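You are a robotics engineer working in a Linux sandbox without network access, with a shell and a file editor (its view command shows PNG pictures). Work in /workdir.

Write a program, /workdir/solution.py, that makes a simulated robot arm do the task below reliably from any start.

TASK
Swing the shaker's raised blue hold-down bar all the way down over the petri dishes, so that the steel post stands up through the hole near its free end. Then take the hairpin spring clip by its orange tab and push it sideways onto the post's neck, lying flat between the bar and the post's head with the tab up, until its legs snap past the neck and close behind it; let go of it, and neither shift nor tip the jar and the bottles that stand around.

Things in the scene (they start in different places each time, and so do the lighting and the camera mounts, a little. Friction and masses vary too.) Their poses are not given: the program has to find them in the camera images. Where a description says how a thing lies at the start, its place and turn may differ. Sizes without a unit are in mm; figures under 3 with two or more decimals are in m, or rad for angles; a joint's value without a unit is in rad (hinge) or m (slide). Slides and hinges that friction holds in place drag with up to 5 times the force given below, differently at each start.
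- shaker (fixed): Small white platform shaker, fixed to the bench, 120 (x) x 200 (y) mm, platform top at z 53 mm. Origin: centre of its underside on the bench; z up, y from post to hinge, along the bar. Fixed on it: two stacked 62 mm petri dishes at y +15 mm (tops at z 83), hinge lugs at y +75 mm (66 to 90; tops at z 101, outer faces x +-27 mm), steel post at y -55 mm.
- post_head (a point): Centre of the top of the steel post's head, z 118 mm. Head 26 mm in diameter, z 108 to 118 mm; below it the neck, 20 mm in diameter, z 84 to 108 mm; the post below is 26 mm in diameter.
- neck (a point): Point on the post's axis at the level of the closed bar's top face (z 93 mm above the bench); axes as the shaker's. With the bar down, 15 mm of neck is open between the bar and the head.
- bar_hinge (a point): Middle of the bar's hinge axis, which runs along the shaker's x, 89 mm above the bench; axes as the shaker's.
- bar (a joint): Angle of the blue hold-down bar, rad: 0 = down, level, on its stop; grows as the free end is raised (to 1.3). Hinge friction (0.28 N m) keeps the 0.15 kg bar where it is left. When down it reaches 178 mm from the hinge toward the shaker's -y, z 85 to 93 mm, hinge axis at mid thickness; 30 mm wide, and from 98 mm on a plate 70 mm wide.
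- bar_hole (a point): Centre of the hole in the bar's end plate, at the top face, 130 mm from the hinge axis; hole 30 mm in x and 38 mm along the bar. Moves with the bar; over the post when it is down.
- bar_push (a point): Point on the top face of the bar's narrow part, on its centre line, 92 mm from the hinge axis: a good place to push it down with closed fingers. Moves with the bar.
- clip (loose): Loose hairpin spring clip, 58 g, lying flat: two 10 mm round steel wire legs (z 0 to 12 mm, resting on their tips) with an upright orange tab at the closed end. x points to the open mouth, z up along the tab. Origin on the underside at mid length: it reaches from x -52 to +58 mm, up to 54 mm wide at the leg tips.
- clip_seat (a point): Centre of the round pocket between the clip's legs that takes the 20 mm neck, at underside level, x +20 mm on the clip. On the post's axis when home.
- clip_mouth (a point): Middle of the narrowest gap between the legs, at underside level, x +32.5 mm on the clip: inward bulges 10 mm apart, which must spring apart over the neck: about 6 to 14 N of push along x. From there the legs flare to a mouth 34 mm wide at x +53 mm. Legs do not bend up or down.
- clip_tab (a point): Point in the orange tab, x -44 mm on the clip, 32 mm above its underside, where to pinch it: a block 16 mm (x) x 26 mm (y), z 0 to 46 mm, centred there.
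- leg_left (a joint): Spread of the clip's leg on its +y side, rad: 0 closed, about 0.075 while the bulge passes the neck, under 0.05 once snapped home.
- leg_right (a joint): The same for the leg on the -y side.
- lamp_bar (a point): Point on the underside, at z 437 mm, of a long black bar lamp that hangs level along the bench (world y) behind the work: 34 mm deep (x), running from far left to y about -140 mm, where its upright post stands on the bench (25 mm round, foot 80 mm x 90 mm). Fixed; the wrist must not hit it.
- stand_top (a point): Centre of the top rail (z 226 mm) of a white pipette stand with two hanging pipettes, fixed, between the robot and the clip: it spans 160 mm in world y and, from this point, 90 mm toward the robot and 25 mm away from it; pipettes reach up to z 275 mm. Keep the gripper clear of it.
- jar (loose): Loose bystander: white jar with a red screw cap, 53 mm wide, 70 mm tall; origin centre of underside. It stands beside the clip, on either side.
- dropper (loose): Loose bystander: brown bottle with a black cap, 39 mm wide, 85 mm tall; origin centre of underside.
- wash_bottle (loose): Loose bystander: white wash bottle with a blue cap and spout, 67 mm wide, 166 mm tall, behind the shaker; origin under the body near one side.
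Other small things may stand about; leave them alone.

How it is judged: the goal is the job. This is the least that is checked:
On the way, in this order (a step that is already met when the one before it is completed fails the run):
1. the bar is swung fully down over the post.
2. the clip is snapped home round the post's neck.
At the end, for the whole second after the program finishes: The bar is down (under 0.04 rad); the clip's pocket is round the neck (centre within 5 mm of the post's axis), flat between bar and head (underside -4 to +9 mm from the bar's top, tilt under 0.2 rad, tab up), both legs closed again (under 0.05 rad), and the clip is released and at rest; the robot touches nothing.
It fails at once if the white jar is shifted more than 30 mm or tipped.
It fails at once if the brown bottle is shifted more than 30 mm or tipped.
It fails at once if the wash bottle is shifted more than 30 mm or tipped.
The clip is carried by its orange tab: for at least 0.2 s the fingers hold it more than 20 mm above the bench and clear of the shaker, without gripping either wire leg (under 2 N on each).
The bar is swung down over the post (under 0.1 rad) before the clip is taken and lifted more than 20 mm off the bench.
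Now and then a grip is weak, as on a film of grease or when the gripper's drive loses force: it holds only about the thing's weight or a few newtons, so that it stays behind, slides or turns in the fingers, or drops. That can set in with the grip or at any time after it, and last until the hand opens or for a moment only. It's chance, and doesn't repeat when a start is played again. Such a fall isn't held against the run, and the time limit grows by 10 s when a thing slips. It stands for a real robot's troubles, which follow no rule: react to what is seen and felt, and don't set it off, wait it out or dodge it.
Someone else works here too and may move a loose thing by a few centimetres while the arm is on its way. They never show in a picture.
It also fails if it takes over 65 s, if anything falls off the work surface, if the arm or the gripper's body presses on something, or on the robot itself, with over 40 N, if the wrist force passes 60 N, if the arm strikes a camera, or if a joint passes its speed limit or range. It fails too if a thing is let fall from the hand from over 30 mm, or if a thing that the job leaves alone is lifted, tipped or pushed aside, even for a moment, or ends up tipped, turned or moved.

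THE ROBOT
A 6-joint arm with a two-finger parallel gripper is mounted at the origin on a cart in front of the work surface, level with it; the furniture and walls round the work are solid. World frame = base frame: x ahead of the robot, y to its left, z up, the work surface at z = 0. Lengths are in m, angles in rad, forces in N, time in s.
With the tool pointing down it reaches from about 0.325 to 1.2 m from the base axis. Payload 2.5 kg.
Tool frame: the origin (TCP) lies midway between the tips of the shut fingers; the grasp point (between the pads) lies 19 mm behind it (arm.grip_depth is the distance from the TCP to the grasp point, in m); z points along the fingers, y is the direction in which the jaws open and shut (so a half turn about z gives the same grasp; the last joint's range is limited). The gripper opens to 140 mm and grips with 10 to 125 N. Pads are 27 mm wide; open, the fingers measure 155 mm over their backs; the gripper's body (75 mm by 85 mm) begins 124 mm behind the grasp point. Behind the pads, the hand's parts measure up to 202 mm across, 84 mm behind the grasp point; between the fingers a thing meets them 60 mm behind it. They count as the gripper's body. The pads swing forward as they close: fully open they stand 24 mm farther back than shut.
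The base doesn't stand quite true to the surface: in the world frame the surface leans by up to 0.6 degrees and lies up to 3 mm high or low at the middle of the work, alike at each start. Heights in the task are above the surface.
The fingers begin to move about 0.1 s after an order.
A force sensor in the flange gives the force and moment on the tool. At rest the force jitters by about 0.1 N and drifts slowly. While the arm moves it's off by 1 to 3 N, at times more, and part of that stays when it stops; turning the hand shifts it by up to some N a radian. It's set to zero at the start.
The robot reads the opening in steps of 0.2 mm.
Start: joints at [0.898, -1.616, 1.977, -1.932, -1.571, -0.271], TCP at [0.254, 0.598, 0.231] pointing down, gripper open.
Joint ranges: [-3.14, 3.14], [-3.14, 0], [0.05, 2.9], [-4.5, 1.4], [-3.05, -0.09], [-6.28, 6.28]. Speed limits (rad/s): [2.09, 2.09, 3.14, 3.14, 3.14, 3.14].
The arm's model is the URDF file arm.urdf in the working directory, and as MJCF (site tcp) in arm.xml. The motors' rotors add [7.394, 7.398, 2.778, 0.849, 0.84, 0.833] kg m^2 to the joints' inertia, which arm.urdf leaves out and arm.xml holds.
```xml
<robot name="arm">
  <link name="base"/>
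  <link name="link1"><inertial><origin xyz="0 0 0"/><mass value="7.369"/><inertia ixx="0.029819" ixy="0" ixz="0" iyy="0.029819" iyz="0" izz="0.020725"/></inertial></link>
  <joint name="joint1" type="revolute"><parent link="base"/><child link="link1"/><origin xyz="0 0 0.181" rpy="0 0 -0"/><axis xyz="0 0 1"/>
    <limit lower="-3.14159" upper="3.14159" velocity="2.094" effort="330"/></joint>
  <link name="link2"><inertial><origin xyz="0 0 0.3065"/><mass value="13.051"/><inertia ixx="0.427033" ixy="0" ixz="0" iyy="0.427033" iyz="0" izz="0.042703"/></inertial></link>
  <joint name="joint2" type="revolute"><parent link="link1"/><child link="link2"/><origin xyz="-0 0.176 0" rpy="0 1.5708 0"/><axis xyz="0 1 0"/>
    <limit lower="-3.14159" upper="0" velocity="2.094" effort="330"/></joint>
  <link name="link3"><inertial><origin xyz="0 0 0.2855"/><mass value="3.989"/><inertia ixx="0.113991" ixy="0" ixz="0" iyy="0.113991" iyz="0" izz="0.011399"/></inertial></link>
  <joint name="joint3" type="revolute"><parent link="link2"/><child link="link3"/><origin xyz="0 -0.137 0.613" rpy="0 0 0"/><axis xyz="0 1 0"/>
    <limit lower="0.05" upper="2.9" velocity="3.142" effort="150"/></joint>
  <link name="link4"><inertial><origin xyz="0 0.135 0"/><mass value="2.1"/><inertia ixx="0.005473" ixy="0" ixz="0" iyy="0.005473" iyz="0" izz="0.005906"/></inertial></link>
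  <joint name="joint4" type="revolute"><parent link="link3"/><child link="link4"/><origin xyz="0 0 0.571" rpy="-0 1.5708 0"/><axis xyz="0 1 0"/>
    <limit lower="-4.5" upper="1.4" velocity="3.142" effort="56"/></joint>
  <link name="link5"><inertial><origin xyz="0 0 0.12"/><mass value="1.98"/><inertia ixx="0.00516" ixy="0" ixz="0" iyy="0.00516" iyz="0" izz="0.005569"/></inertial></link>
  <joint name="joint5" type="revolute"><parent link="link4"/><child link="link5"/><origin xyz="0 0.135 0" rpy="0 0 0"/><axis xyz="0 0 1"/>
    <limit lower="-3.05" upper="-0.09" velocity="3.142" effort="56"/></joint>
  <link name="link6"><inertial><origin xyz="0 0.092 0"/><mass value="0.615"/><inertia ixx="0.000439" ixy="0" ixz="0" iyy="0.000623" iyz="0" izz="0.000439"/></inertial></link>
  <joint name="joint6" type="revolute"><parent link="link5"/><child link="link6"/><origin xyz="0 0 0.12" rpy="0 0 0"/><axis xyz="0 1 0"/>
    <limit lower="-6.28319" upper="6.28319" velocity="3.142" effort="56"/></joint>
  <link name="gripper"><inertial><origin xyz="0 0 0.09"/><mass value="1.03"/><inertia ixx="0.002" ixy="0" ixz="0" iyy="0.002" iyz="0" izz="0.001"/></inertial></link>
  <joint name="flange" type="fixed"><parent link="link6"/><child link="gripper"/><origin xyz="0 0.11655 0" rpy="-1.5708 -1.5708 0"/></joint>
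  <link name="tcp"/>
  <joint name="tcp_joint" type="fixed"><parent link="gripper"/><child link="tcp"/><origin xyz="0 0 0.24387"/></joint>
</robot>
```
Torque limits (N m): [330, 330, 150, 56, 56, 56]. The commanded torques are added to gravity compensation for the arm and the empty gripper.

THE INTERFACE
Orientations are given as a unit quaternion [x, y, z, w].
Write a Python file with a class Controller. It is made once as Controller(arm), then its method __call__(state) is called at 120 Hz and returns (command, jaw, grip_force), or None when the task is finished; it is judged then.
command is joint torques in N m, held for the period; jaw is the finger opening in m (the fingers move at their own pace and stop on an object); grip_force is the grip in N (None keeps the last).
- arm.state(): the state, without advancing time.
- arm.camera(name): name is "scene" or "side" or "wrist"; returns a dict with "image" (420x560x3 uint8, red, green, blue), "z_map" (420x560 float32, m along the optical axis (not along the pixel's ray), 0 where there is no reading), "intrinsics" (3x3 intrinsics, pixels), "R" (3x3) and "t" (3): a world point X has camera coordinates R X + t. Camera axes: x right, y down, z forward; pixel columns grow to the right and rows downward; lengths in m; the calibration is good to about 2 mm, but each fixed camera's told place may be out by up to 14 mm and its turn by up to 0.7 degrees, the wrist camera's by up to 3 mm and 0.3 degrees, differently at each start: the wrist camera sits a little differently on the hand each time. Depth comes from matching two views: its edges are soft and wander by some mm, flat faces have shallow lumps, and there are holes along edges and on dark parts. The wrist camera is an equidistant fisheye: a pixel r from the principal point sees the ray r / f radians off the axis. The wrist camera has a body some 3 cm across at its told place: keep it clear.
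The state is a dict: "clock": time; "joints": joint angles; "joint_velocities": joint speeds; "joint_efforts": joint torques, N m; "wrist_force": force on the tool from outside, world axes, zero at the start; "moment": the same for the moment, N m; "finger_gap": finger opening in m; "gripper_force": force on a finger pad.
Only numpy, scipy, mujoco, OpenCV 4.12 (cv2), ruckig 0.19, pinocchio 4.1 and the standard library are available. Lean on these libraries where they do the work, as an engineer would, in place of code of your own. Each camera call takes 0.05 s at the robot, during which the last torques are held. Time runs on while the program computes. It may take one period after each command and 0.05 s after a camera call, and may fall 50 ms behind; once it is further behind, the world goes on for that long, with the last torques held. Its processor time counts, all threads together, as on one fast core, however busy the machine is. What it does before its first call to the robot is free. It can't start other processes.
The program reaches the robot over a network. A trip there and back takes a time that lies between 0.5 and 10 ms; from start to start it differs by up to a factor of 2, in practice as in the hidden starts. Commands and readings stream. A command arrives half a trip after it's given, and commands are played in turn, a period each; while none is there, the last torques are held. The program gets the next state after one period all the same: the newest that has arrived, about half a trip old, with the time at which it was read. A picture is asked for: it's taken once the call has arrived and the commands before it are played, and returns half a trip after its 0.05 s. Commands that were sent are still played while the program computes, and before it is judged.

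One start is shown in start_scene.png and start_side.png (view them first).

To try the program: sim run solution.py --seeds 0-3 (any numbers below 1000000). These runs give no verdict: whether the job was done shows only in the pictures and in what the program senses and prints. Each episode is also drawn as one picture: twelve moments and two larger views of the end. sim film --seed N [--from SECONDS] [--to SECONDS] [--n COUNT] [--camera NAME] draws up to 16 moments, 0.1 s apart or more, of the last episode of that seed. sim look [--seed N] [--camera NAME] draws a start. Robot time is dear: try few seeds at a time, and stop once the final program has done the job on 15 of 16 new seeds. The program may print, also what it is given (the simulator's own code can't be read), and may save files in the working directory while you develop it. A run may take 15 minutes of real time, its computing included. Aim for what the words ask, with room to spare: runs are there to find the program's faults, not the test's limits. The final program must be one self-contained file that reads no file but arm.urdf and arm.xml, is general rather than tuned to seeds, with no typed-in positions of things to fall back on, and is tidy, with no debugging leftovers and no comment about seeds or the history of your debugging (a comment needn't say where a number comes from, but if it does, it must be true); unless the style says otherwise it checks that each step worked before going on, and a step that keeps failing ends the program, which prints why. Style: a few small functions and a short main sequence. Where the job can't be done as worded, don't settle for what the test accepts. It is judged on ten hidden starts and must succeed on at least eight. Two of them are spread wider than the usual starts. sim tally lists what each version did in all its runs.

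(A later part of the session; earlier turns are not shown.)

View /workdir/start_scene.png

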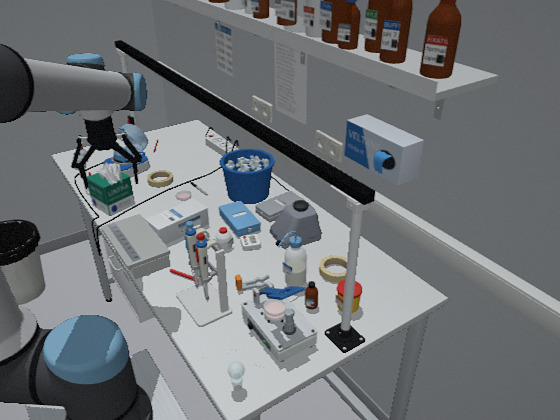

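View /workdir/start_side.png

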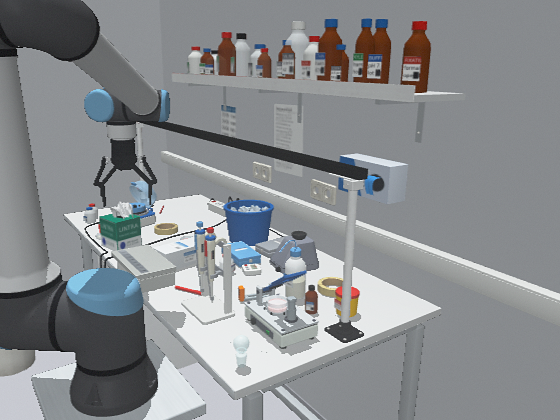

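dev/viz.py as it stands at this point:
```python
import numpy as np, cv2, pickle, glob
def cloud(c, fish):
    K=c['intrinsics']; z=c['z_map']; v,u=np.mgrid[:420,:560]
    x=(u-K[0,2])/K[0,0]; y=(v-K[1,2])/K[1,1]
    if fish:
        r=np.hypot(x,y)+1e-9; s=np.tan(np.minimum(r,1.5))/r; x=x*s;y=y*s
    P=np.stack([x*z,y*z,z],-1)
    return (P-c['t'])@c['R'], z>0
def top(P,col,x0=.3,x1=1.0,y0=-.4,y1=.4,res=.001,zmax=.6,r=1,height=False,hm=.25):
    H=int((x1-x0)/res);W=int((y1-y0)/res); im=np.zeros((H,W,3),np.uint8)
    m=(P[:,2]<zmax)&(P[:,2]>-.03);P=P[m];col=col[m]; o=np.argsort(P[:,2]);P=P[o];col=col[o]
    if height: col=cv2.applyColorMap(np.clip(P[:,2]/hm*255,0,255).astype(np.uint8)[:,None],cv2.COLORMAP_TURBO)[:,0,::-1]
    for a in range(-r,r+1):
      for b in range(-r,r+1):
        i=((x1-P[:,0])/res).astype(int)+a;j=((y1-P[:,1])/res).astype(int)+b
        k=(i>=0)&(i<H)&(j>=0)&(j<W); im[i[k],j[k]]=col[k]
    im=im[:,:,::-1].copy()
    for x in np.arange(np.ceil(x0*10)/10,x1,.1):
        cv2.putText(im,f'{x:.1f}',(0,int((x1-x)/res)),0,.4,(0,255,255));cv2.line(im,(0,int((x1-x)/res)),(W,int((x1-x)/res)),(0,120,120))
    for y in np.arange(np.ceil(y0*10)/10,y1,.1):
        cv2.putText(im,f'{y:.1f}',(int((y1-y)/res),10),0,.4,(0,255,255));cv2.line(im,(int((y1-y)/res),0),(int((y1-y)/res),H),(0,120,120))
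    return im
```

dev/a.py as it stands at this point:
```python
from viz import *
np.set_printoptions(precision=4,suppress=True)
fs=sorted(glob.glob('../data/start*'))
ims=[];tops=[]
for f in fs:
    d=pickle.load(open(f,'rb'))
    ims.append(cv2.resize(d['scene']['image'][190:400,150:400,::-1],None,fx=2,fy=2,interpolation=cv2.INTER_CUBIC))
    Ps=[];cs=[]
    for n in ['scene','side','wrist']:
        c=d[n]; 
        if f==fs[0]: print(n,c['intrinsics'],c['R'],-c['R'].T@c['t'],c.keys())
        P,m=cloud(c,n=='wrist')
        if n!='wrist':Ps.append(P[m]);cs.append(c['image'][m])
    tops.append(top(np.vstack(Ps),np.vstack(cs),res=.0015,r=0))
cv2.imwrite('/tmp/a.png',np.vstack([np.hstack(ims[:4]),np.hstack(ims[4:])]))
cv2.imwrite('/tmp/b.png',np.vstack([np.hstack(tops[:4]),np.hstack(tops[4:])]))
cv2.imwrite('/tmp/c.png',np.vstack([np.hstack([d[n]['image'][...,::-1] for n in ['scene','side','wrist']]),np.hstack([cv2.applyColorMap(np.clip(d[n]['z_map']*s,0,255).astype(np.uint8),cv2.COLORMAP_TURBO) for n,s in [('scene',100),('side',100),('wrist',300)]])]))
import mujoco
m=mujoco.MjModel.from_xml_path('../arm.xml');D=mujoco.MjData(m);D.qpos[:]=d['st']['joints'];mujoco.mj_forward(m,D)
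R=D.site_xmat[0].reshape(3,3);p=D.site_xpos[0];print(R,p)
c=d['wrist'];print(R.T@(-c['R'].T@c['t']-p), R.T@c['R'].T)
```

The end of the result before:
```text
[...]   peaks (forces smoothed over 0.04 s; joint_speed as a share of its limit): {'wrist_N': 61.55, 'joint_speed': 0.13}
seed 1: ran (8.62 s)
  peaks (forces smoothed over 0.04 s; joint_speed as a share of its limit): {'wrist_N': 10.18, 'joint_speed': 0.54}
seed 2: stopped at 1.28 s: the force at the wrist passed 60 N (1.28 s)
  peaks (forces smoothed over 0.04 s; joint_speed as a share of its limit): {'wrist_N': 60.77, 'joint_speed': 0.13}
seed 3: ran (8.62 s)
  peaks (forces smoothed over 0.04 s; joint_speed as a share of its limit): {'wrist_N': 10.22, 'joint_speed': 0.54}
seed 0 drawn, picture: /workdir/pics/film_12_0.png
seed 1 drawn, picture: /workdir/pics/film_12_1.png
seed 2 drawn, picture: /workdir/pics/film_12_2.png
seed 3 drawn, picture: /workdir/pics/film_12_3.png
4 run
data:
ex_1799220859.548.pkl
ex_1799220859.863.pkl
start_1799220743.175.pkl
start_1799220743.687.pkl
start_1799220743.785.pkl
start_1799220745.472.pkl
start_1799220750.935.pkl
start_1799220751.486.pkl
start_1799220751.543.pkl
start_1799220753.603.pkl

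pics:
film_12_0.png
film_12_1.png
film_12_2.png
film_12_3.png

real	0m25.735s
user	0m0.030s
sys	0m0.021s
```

```bash
cd /workdir/dev; cat >> viz.py <<'E'
def plot(t,Ys,names,W=1400,H=150):
    out=[]
    cols=[(255,0,0),(0,160,0),(0,0,255),(0,160,200),(200,0,200),(100,100,0)]
    for Y,n in zip(Ys,names):
        Y=np.asarray(Y).reshape(len(t),-1); im=np.full((H,W,3),255,np.uint8); lo,hi=Y.min(),Y.max()+1e-9
        X=(t-t[0])/(t[-1]-t[0])*W
        for s in range(int(t[0])+1,int(t[-1])+1):
            x=int((s-t[0])/(t[-1]-t[0])*W); cv2.line(im,(x,0),(x,H),(220,220,220)); cv2.putText(im,str(s),(x,H-3),0,.35,(0,0,0))
        y0=int(H-1-(0-lo)/(hi-lo)*(H-2)); cv2.line(im,(0,y0),(W,y0),(200,200,200))
        for k in range(Y.shape[1]): cv2.polylines(im,[np.c_[X,H-1-(Y[:,k]-lo)/(hi-lo)*(H-2)].astype(np.int32)],False,cols[k%6])
        cv2.putText(im,f'{n} [{lo:.4g},{hi:.4g}]',(3,12),0,.45,(0,0,0)); im[-1]=0; out.append(im)
    return np.vstack(out)
E
cat > b.py <<'E'
from viz import *
fs=sorted(glob.glob('../data/ex_*'))
rows=[]
for f in fs:
    fx,sh,L=pickle.load(open(f,'rb'))
    rows.append(np.hstack([c['image'][...,::-1] for c in sh]))
    rows.append(np.hstack([cv2.applyColorMap(np.clip(cloud(c,1)[0][...,2]*1500+30,0,255).astype(np.uint8),cv2.COLORMAP_TURBO) for c in sh]))
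cv2.imwrite('/tmp/a.png',np.vstack(rows))
t=L[:,0]
cv2.imwrite('/tmp/b.png',plot(t,[L[:,1:7]-L[:,13:19],L[:,7:13],L[:,19:25],L[:,25:28],L[:,28:31],L[:,31:34],L[:,34]],['e','v','vm','tau','tau2','F','gap']))
E
python b.py
```

View /tmp/a.png

View /tmp/b.png

View /workdir/pics/film_12_0.png

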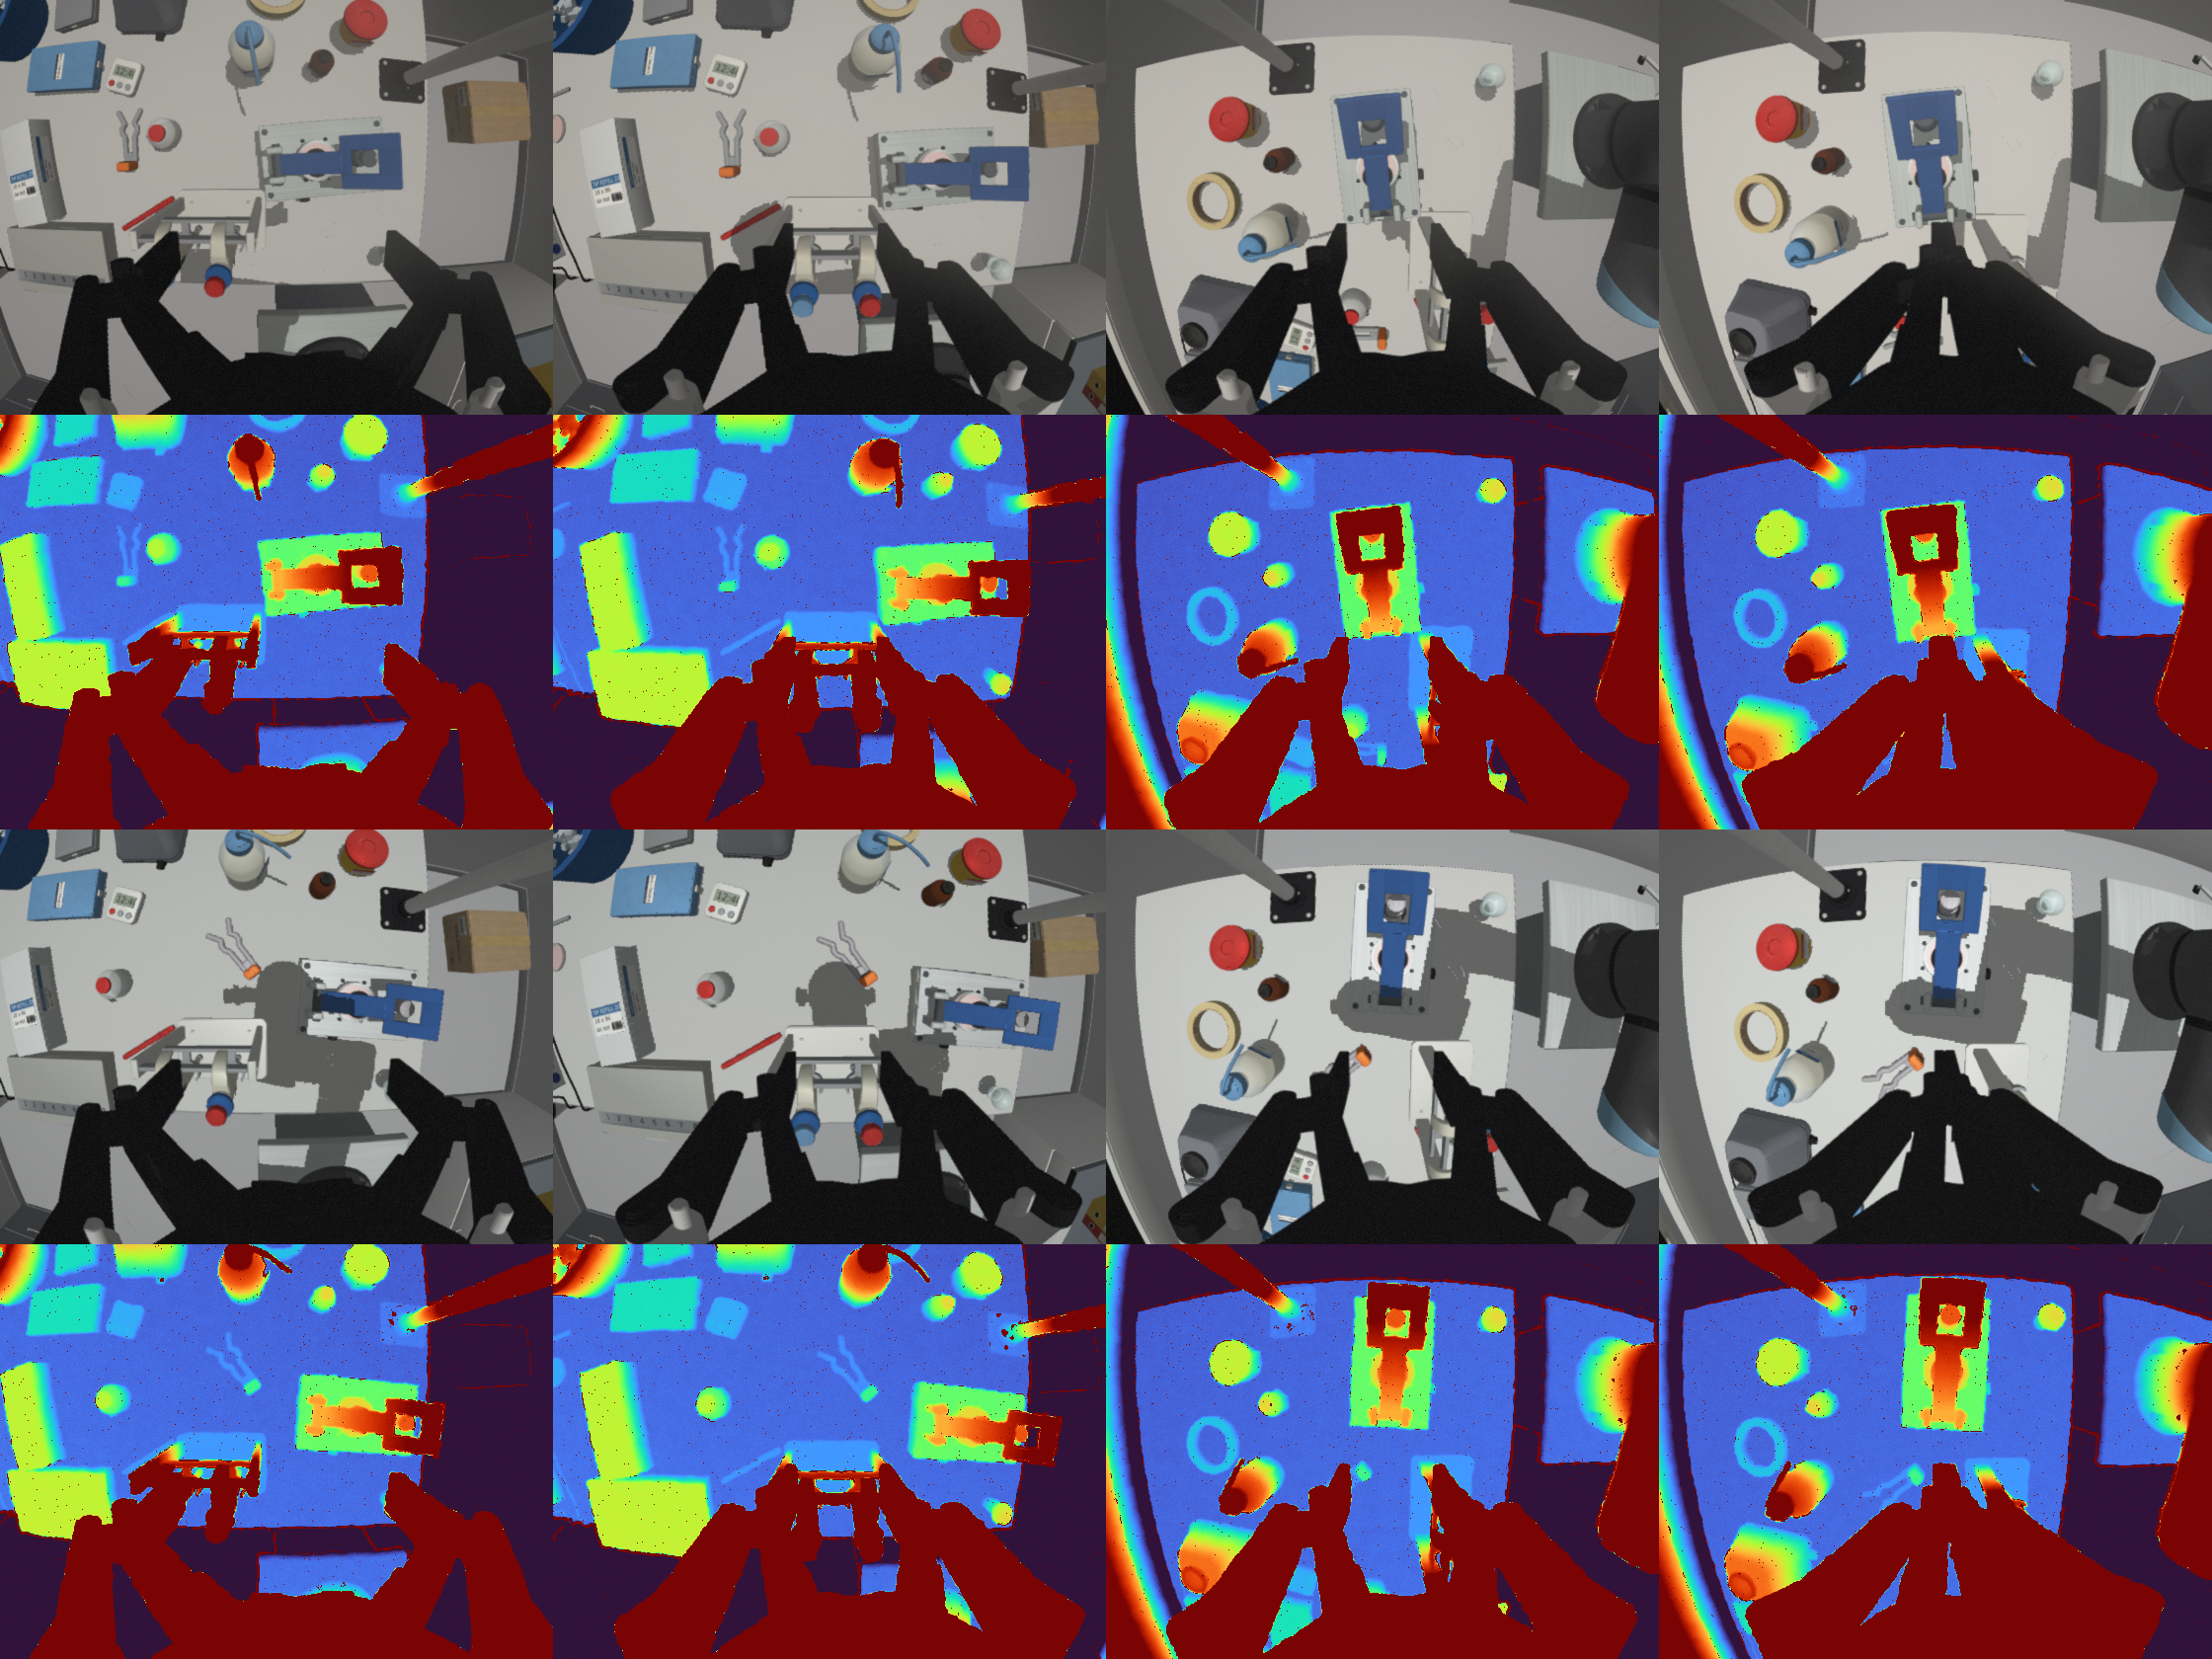

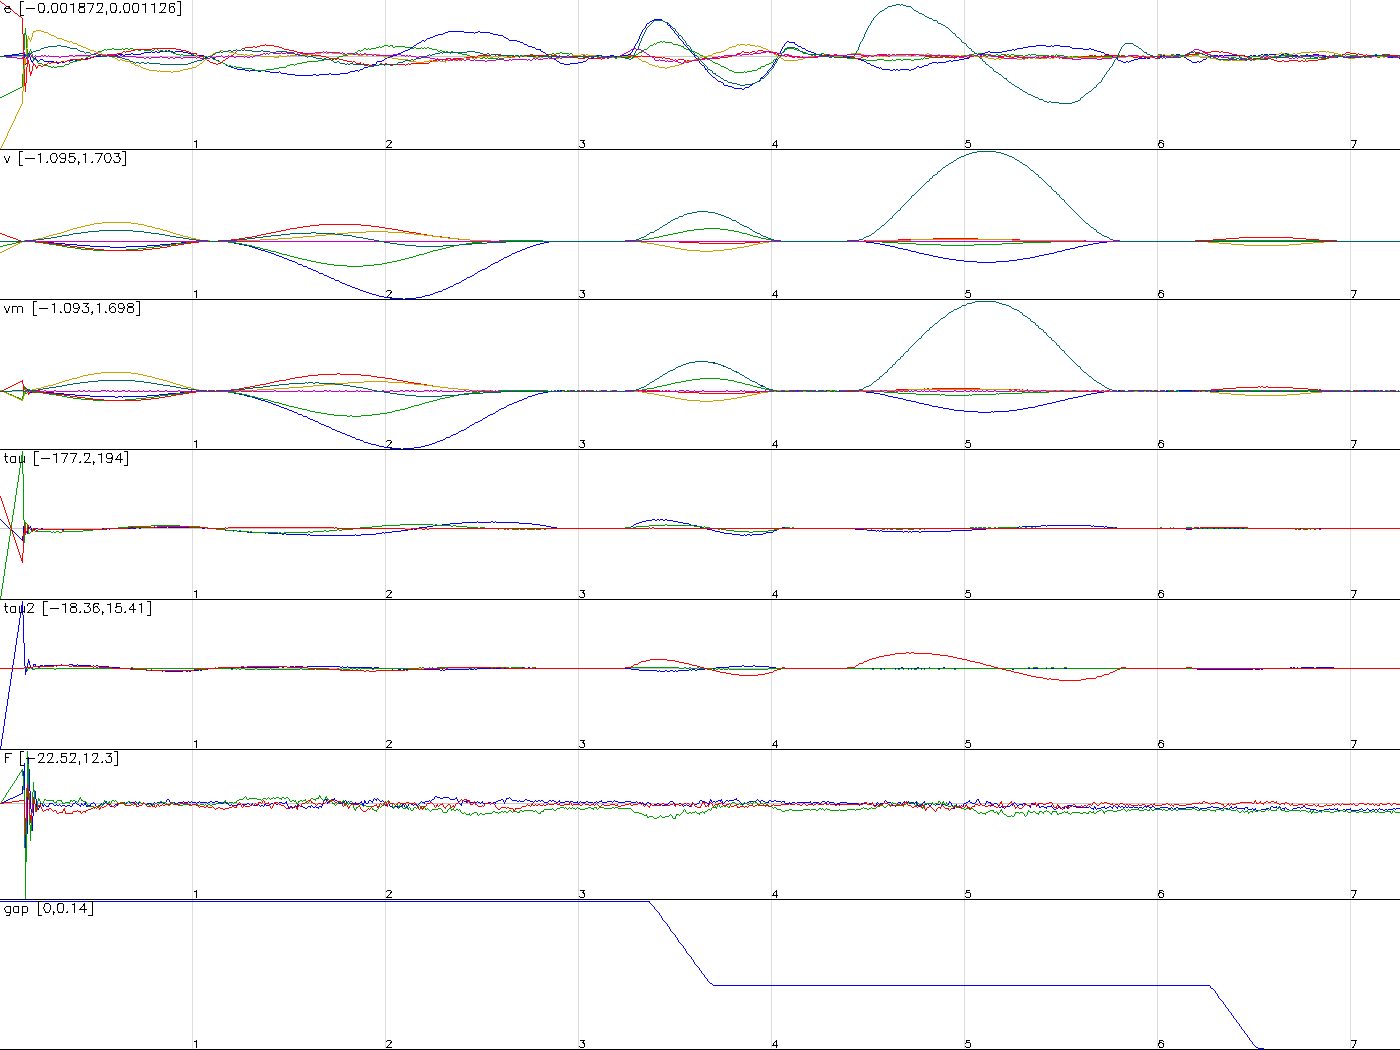

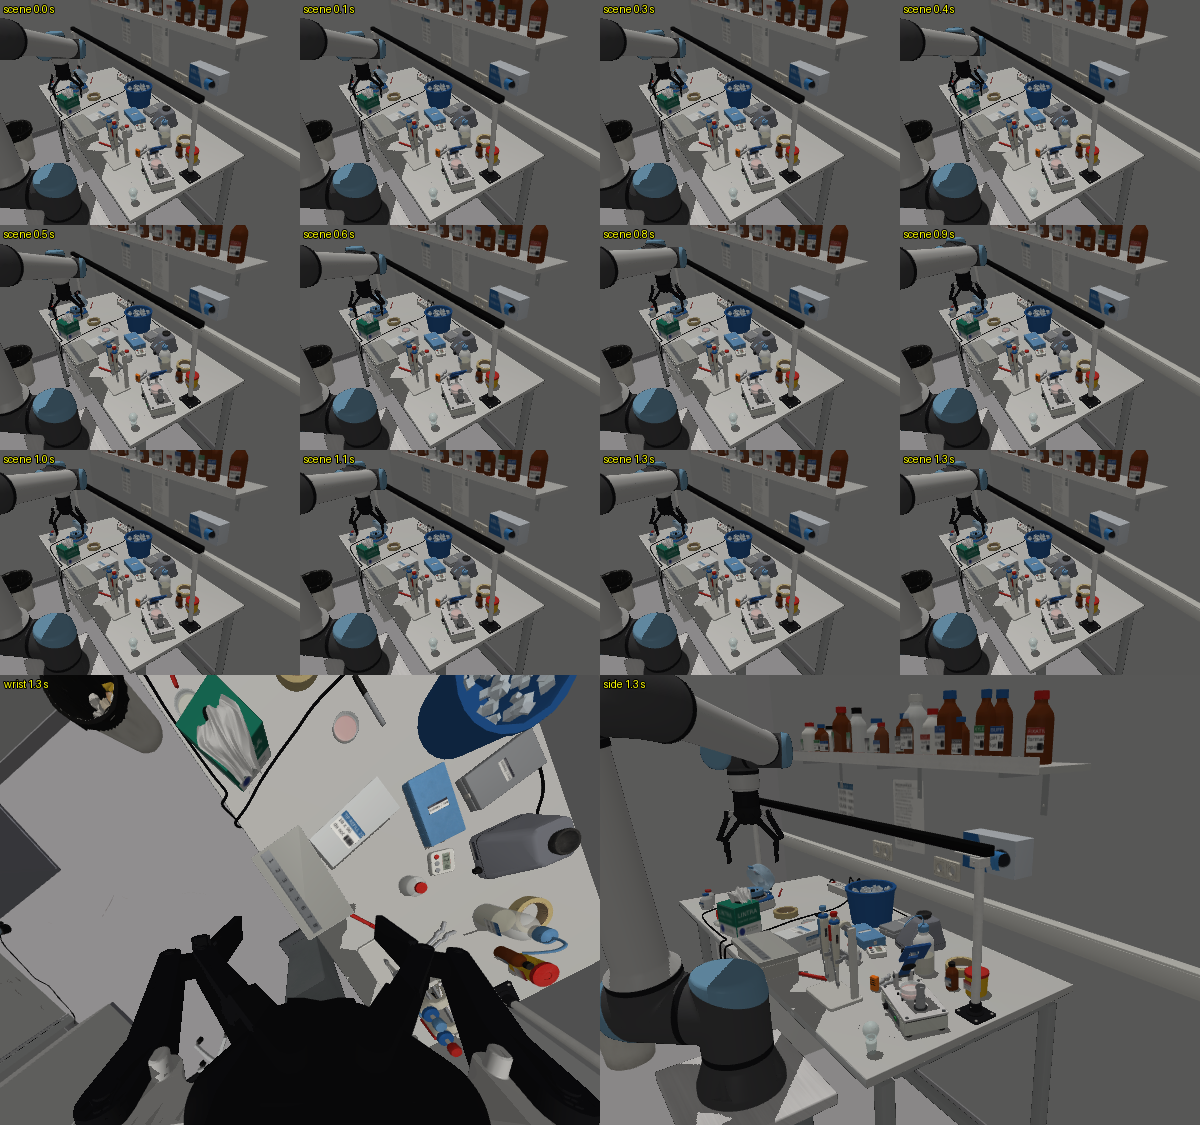

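```bash
cd /workdir/dev; cat > b.py <<'E'
from viz import *
np.set_printoptions(precision=3,suppress=True,linewidth=200)
import mujoco
fs=sorted(glob.glob('../data/ex_*'))
m=mujoco.MjModel.from_xml_path('../arm.xml');m.opt.gravity[:]=0;d=mujoco.MjData(m)
for f in fs:
    fx,sh,L=pickle.load(open(f,'rb'))
    print(np.c_[L[:22,0],L[:22,19:25],L[:22,25:34]])
    print(np.unique(np.round(np.diff(L[:,0]),4),return_counts=True))
    r=[]
    for i in range(60,len(L)-1):
        d.qpos[:]=L[i,1:7];d.qvel[:]=L[i,7:13];d.qacc[:]=(L[i+1,7:13]-L[i-1,7:13])*60;mujoco.mj_inverse(m,d); r.append(L[i,25:31]-d.qfrc_inverse)
    r=np.array(r);v=L[60:-1,7:13]
    for j in range(6): print(j,np.linalg.lstsq(np.c_[np.tanh(v[:,j]/.01),v[:,j],np.ones(len(v))],r[:,j],rcond=None)[0])
M=np.zeros((6,6));mujoco.mj_fullM(m,M,d.qM) if hasattr(d,'qM') else None;print(M,mujoco.__version__)
E
python b.py
```

```text
[[   0.      -0.       0.      -0.001   -0.       0.002    0.001   21.795 -176.778   80.735  -18.297    0.007   -0.076    0.       0.       0.   ]
 [   0.117    0.014   -0.161    0.195   -0.183    0.002   -0.     -29.208  193.122  -85.995   15.376   -0.224    0.104    2.756    8.125    1.124]
 [   0.125   -0.036    0.085   -0.085   -0.067   -0.003   -0.      17.023  -35.665   11.625    2.911    0.335    0.14     8.894    2.451    0.998]
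 [   0.133    0.007   -0.042    0.069    0.027   -0.009    0.002   -7.217   14.983  -14.766   -1.475    0.207    0.147  -17.274  -22.101   -7.21 ]
 [   0.142    0.024   -0.032    0.009    0.003    0.008    0.002  -12.355   10.511   -2.18     0.443   -0.473    0.252   -3.802   12.903    4.237]
 [   0.15    -0.008    0.022   -0.059   -0.023    0.004    0.005    2.736  -13.441    8.255    2.086   -0.095    0.266   10.762    6.852    2.641]
 [   0.158   -0.02     0.005   -0.005    0.013   -0.007    0.009    4.728  -10.48    -3.442    0.34     0.283    0.264    0.567   -8.034   -4.016]
 [   0.167   -0.      -0.018    0.017    0.03    -0.       0.013   -4.757   -2.726   -7.411   -0.208   -0.081    0.274   -6.156    1.414   -0.982]
 [   0.175    0.002   -0.012   -0.024    0.02     0.006    0.012   -5.151   -5.188    0.224    0.91    -0.289    0.424    0.561    5.476    1.792]
 [   0.183   -0.014   -0.013   -0.026    0.025   -0.002    0.019    0.13    -7.686   -0.252    0.937    0.069    0.347    3.216   -0.676   -0.774]
 [   0.192   -0.015   -0.02    -0.01     0.041   -0.002    0.021   -0.954   -7.841   -4.283    0.415    0.04     0.445   -0.63    -0.844   -2.365]
 [   0.2     -0.011   -0.024   -0.017    0.048    0.001    0.025   -3.378   -7.818   -3.465    0.506   -0.087    0.443   -1.257    1.631   -1.065]
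 [   0.208   -0.015   -0.03    -0.028    0.051    0.002    0.029   -2.684   -6.993   -1.893    0.801   -0.105    0.469    0.425    0.957   -0.796]
 [   0.217   -0.02    -0.032   -0.026    0.062   -0.001    0.034   -1.53    -8.529   -3.185    0.634   -0.007    0.482    0.542   -0.004   -1.085]
 [   0.225   -0.019   -0.038   -0.03     0.069    0.       0.038   -2.91    -7.987   -3.067    0.697   -0.062    0.508   -0.285    0.283   -1.393]
 [   0.233   -0.023   -0.043   -0.034    0.078    0.001    0.043   -2.438   -8.242   -3.058    0.721   -0.086    0.535   -0.038    0.695   -1.259]
 [   0.242   -0.024   -0.049   -0.037    0.087   -0.003    0.048   -3.12    -7.907   -3.268    0.697    0.03     0.53     0.338    0.687   -1.082]
 [   0.25    -0.028   -0.052   -0.041    0.094    0.001    0.053   -2.732   -9.013   -3.335    0.738   -0.097    0.528    0.009    0.641   -1.702]
 [   0.258   -0.031   -0.061   -0.045    0.103   -0.001    0.06    -2.885   -7.386   -3.008    0.786   -0.031    0.515   -0.228    1.269   -1.517]
 [   0.267   -0.033   -0.063   -0.046    0.113   -0.       0.063   -2.817   -9.047   -3.947    0.707   -0.035    0.558    0.093    1.248   -1.414]
 [   0.275   -0.037   -0.068   -0.053    0.12    -0.002    0.069   -2.586   -9.081   -3.35     0.813    0.029    0.569    0.42     0.89    -1.516]
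 [   0.283   -0.039   -0.074   -0.056    0.13     0.001    0.074   -3.072   -8.839   -3.665    0.768   -0.063    0.582    0.203    0.91    -1.241]]
(array([0.008, 0.008, 0.058, 0.058, 0.067, 0.117]), array([558, 277,   1,   1,   1,   1]))
0 [ 0.246  4.134 -0.032]
1 [ 0.125  3.58  -0.045]
2 [0.03  1.412 0.004]
3 [ 0.007  0.481 -0.   ]
4 [ 0.458  0.005 -0.001]
5 [0.016 0.482 0.011]
[[   0.      -0.001    0.001    0.       0.001   -0.      -0.001   23.135 -177.153   80.402  -18.364   -0.081    0.089    0.       0.       0.   ]
 [   0.117    0.018   -0.163    0.196   -0.184    0.001    0.001  -31.492  194.046  -86.065   15.408   -0.085    0.004    2.212    7.872    0.659]
 [   0.125   -0.039    0.085   -0.086   -0.063   -0.001    0.      17.977  -35.851   11.771    2.802    0.306    0.12     9.359    1.606    0.352]
 [   0.133    0.009   -0.041    0.067    0.027   -0.006    0.003   -7.695   14.79   -14.415   -1.447    0.111    0.14   -17.234  -22.521   -7.347]
 [   0.142    0.024   -0.031    0.009    0.005    0.009    0.004  -12.138    9.925   -2.147    0.399   -0.482    0.206   -3.828   12.298    4.446]
 [   0.15    -0.007    0.023   -0.059   -0.025    0.002    0.005    2.398  -13.777    8.277    2.161   -0.036    0.248   10.73     6.334    2.515]
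 [   0.158   -0.021    0.005   -0.005    0.011   -0.008    0.008    4.995  -10.423   -3.426    0.415    0.339    0.29     0.487   -8.699   -4.428]
 [   0.167   -0.001   -0.019    0.019    0.03     0.001    0.011   -4.687   -2.227   -7.589   -0.174   -0.122    0.336   -6.329    0.272   -1.716]
 [   0.175    0.001   -0.014   -0.023    0.02     0.005    0.014   -4.972   -4.283    0.279    0.938   -0.246    0.367    0.146    4.837    1.428]
 [   0.183   -0.014   -0.011   -0.027    0.025   -0.       0.019    0.156   -8.131   -0.051    0.988   -0.001    0.351    2.855   -1.859   -0.769]
 [   0.192   -0.015   -0.02    -0.009    0.04    -0.003    0.019   -0.933   -7.588   -4.313    0.456    0.062    0.467   -0.562   -1.467   -1.906]
 [   0.2     -0.012   -0.025   -0.017    0.048    0.001    0.028   -2.826   -7.452   -3.436    0.539   -0.083    0.347   -1.56     1.203   -0.452]
 [   0.208   -0.014   -0.028   -0.026    0.053   -0.001    0.03    -2.554   -7.821   -2.269    0.718   -0.015    0.441   -0.009    0.476   -0.371]
 [   0.217   -0.02    -0.032   -0.027    0.061   -0.001    0.033   -1.519   -8.469   -3.012    0.678    0.011    0.52    -0.046    0.043   -1.262]
 [   0.225   -0.021   -0.041   -0.026    0.072    0.001    0.039   -2.292   -7.278   -3.714    0.57    -0.068    0.482   -0.799    0.112   -1.892]
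 [   0.233   -0.021   -0.043   -0.032    0.078    0.002    0.044   -3.224   -8.399   -3.393    0.658   -0.101    0.503   -0.386    0.801   -1.597]
 [   0.242   -0.024   -0.048   -0.038    0.085    0.       0.047   -3.241   -8.395   -2.983    0.774   -0.066    0.563   -0.747    0.588   -1.512]
 [   0.25    -0.029   -0.052   -0.041    0.096   -0.002    0.054   -2.363   -9.102   -3.168    0.698    0.03     0.518   -0.749    0.67    -1.6  ]
 [   0.258   -0.031   -0.06    -0.045    0.103   -0.       0.058   -2.697   -8.046   -3.002    0.783   -0.036    0.57    -0.125    0.708   -1.211]
 [   0.267   -0.034   -0.063   -0.047    0.112    0.001    0.064   -2.563   -9.236   -3.652    0.759   -0.067    0.552   -0.082    0.574   -1.537]
 [   0.275   -0.034   -0.07    -0.054    0.123   -0.001    0.069   -3.601   -7.972   -3.076    0.756   -0.041    0.553   -0.303    0.632   -1.901]
 [   0.283   -0.04    -0.073   -0.056    0.13     0.002    0.073   -2.765   -9.614   -3.618    0.791   -0.116    0.595   -0.483    0.208   -1.745]]
(array([0.008, 0.008, 0.058, 0.058, 0.067, 0.117]), array([558, 277,   1,   1,   1,   1]))
0 [ 0.239  4.133 -0.042]
1 [ 0.13   3.591 -0.032]
2 [0.025 1.431 0.005]
3 [ 0.004  0.502 -0.   ]
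4 [3.031 0.03  0.   ]
5 [0.015 0.482 0.012]
Traceback (most recent call last):
  File "/workdir/dev/b.py", line 15, in <module>
    M=np.zeros((6,6));mujoco.mj_fullM(m,M,d.qM) if hasattr(d,'qM') else None;print(M,mujoco.__version__)
                      ~~~~~~~~~~~~~~~^^^^^^^^^^
TypeError: mj_fullM(): incompatible function arguments. The following argument types are supported:
    1. (m: mujoco._structs.MjModel, d: mujoco._structs.MjData, dst: typing.Annotated[numpy.typing.NDArray[numpy.float64], "[m, n]", "flags.writeable", "flags.c_contiguous"]) -> None

Invoked with: <mujoco._structs.MjModel object at 0x7f9b82fcf970>, array([[0., 0., 0., 0., 0., 0.],
       [0., 0., 0., 0., 0., 0.],
       [0., 0., 0., 0., 0., 0.],
       [0., 0., 0., 0., 0., 0.],
       [0., 0., 0., 0., 0., 0.],
       [0., 0., 0., 0., 0., 0.]]), array([ 9.301, 12.135, -1.138,  5.737,  1.195,  0.139,  0.963,  0.383,  0.121,  0.047,  0.897, -0.   , -0.   , -0.   ,  0.114,  0.835,  0.   ,  0.   ,  0.   , -0.   , -0.002])
```

```bash
cd /workdir/dev; cat > b.py <<'E'
from viz import *
np.set_printoptions(precision=4,suppress=True,linewidth=200)
import mujoco
fs=sorted(glob.glob('../data/ex_*'))
m=mujoco.MjModel.from_xml_path('../arm.xml');d=mujoco.MjData(m)
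def scat(P,a,b,lo,hi,col,res=.0005):
    W,H=int((hi[0]-lo[0])/res),int((hi[1]-lo[1])/res); im=np.full((H,W,3),255,np.uint8)
    for x in np.arange(np.ceil(lo[0]*50)/50,hi[0],.02): X=int((x-lo[0])/res);cv2.line(im,(X,0),(X,H),(220,220,220));cv2.putText(im,f'{x*1e3:.0f}',(X,10),0,.35,(0,0,255))
    for x in np.arange(np.ceil(lo[1]*50)/50,hi[1],.02): X=int((hi[1]-x)/res);cv2.line(im,(0,X),(W,X),(220,220,220));cv2.putText(im,f'{x*1e3:.0f}',(0,X),0,.35,(0,0,255))
    i=((hi[1]-P[:,b])/res).astype(int);j=((P[:,a]-lo[0])/res).astype(int);k=(i>=0)&(i<H)&(j>=0)&(j<W);im[i[k],j[k]]=col[k] if np.ndim(col) else col
    return im
if __name__=='__main__':
  fx,sh,L=pickle.load(open(fs[0],'rb'));ims=[]
  for c in [sh[0],sh[2],sh[3]]:
    d.qpos[:]=c['st']['joints'];mujoco.mj_kinematics(m,d);R=d.site_xmat[0].reshape(3,3);p=d.site_xpos[0]
    P,ok=cloud(c,1);T=(P[ok]-p)@R;T[:,2]*=-1;T=T[(T[:,2]>-.01)&(abs(T[:,0])<.06)]
    ims.append(np.hstack([scat(T,1,2,(-.12,-.01),(.12,.2),0),scat(T,0,2,(-.05,-.01),(.06,.2),0)]))
  a=np.hstack(ims);ims=[]
  for f in fs:
    fx,sh,L=pickle.load(open(f,'rb'))
    P=np.vstack([cloud(c,1)[0][c['z_map']>0] for c in sh[:2]]);C=np.vstack([c['image'][c['z_map']>0][:,::-1] for c in sh[:2]])//2
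    k=(P[:,1]>.1)&(P[:,1]<.33)&(P[:,2]<.3)
    ims.append(scat(P[k],0,2,(.28,-.01),(.70,.3),C[k]))
    k=(P[:,2]>.14)&(P[:,2]<.29)
    print('lamp post',[np.median(P[(abs(P[:,2]-z)<.01)&(P[:,1]<-.07)&(P[:,1]>-.15)&(P[:,0]>.55)&(P[:,0]<.65)],0) for z in (.1,.2,.25)])
    for n in fx:
        Q,ok=cloud(fx[n],0);Q=Q[ok];k=(abs(Q[:,2]-.45)<.04)&(Q[:,0]>.5)&(Q[:,0]<.7)&(Q[:,1]>-.05)&(Q[:,1]<.4);print(n,np.percentile(Q[k],[5,50,95],axis=0).ravel())
  b=np.hstack(ims);W=max(a.shape[1],b.shape[1])
  cv2.imwrite('/tmp/a.png',np.vstack([np.pad(x,((0,0),(0,W-x.shape[1]),(0,0))) for x in (a,b)]))
  P=np.vstack([cloud(c,1)[0][c['z_map']>0] for c in sh[:1]]);C=np.vstack([c['image'][c['z_map']>0] for c in sh[:1]])
  cv2.imwrite('/tmp/b.png',np.hstack([top(P,C,.28,.72,-.17,.4,.0006,.29,height=h) for h in (0,1)]))
E
python b.py
```

View /tmp/a.png

View /tmp/b.png

```text
lamp post [array([ 0.5983, -0.0946,  0.1006]), array([ 0.5994, -0.0957,  0.1998]), array([ 0.6   , -0.0941,  0.2495])]
scene [ 0.5901 -0.0366  0.4402  0.5957  0.1152  0.4622  0.6261  0.3449  0.4678]
side [ 0.5911 -0.0352  0.431   0.5968  0.1414  0.4469  0.6264  0.3679  0.4549]
lamp post [array([ 0.5988, -0.0961,  0.1003]), array([ 0.5995, -0.0966,  0.2   ]), array([ 0.6006, -0.097 ,  0.2492])]
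scene [ 0.585  -0.0372  0.4304  0.5919  0.1281  0.4527  0.6163  0.3685  0.4581]
side [ 0.595  -0.0385  0.4298  0.5996  0.1191  0.4452  0.6259  0.367   0.4551]
```

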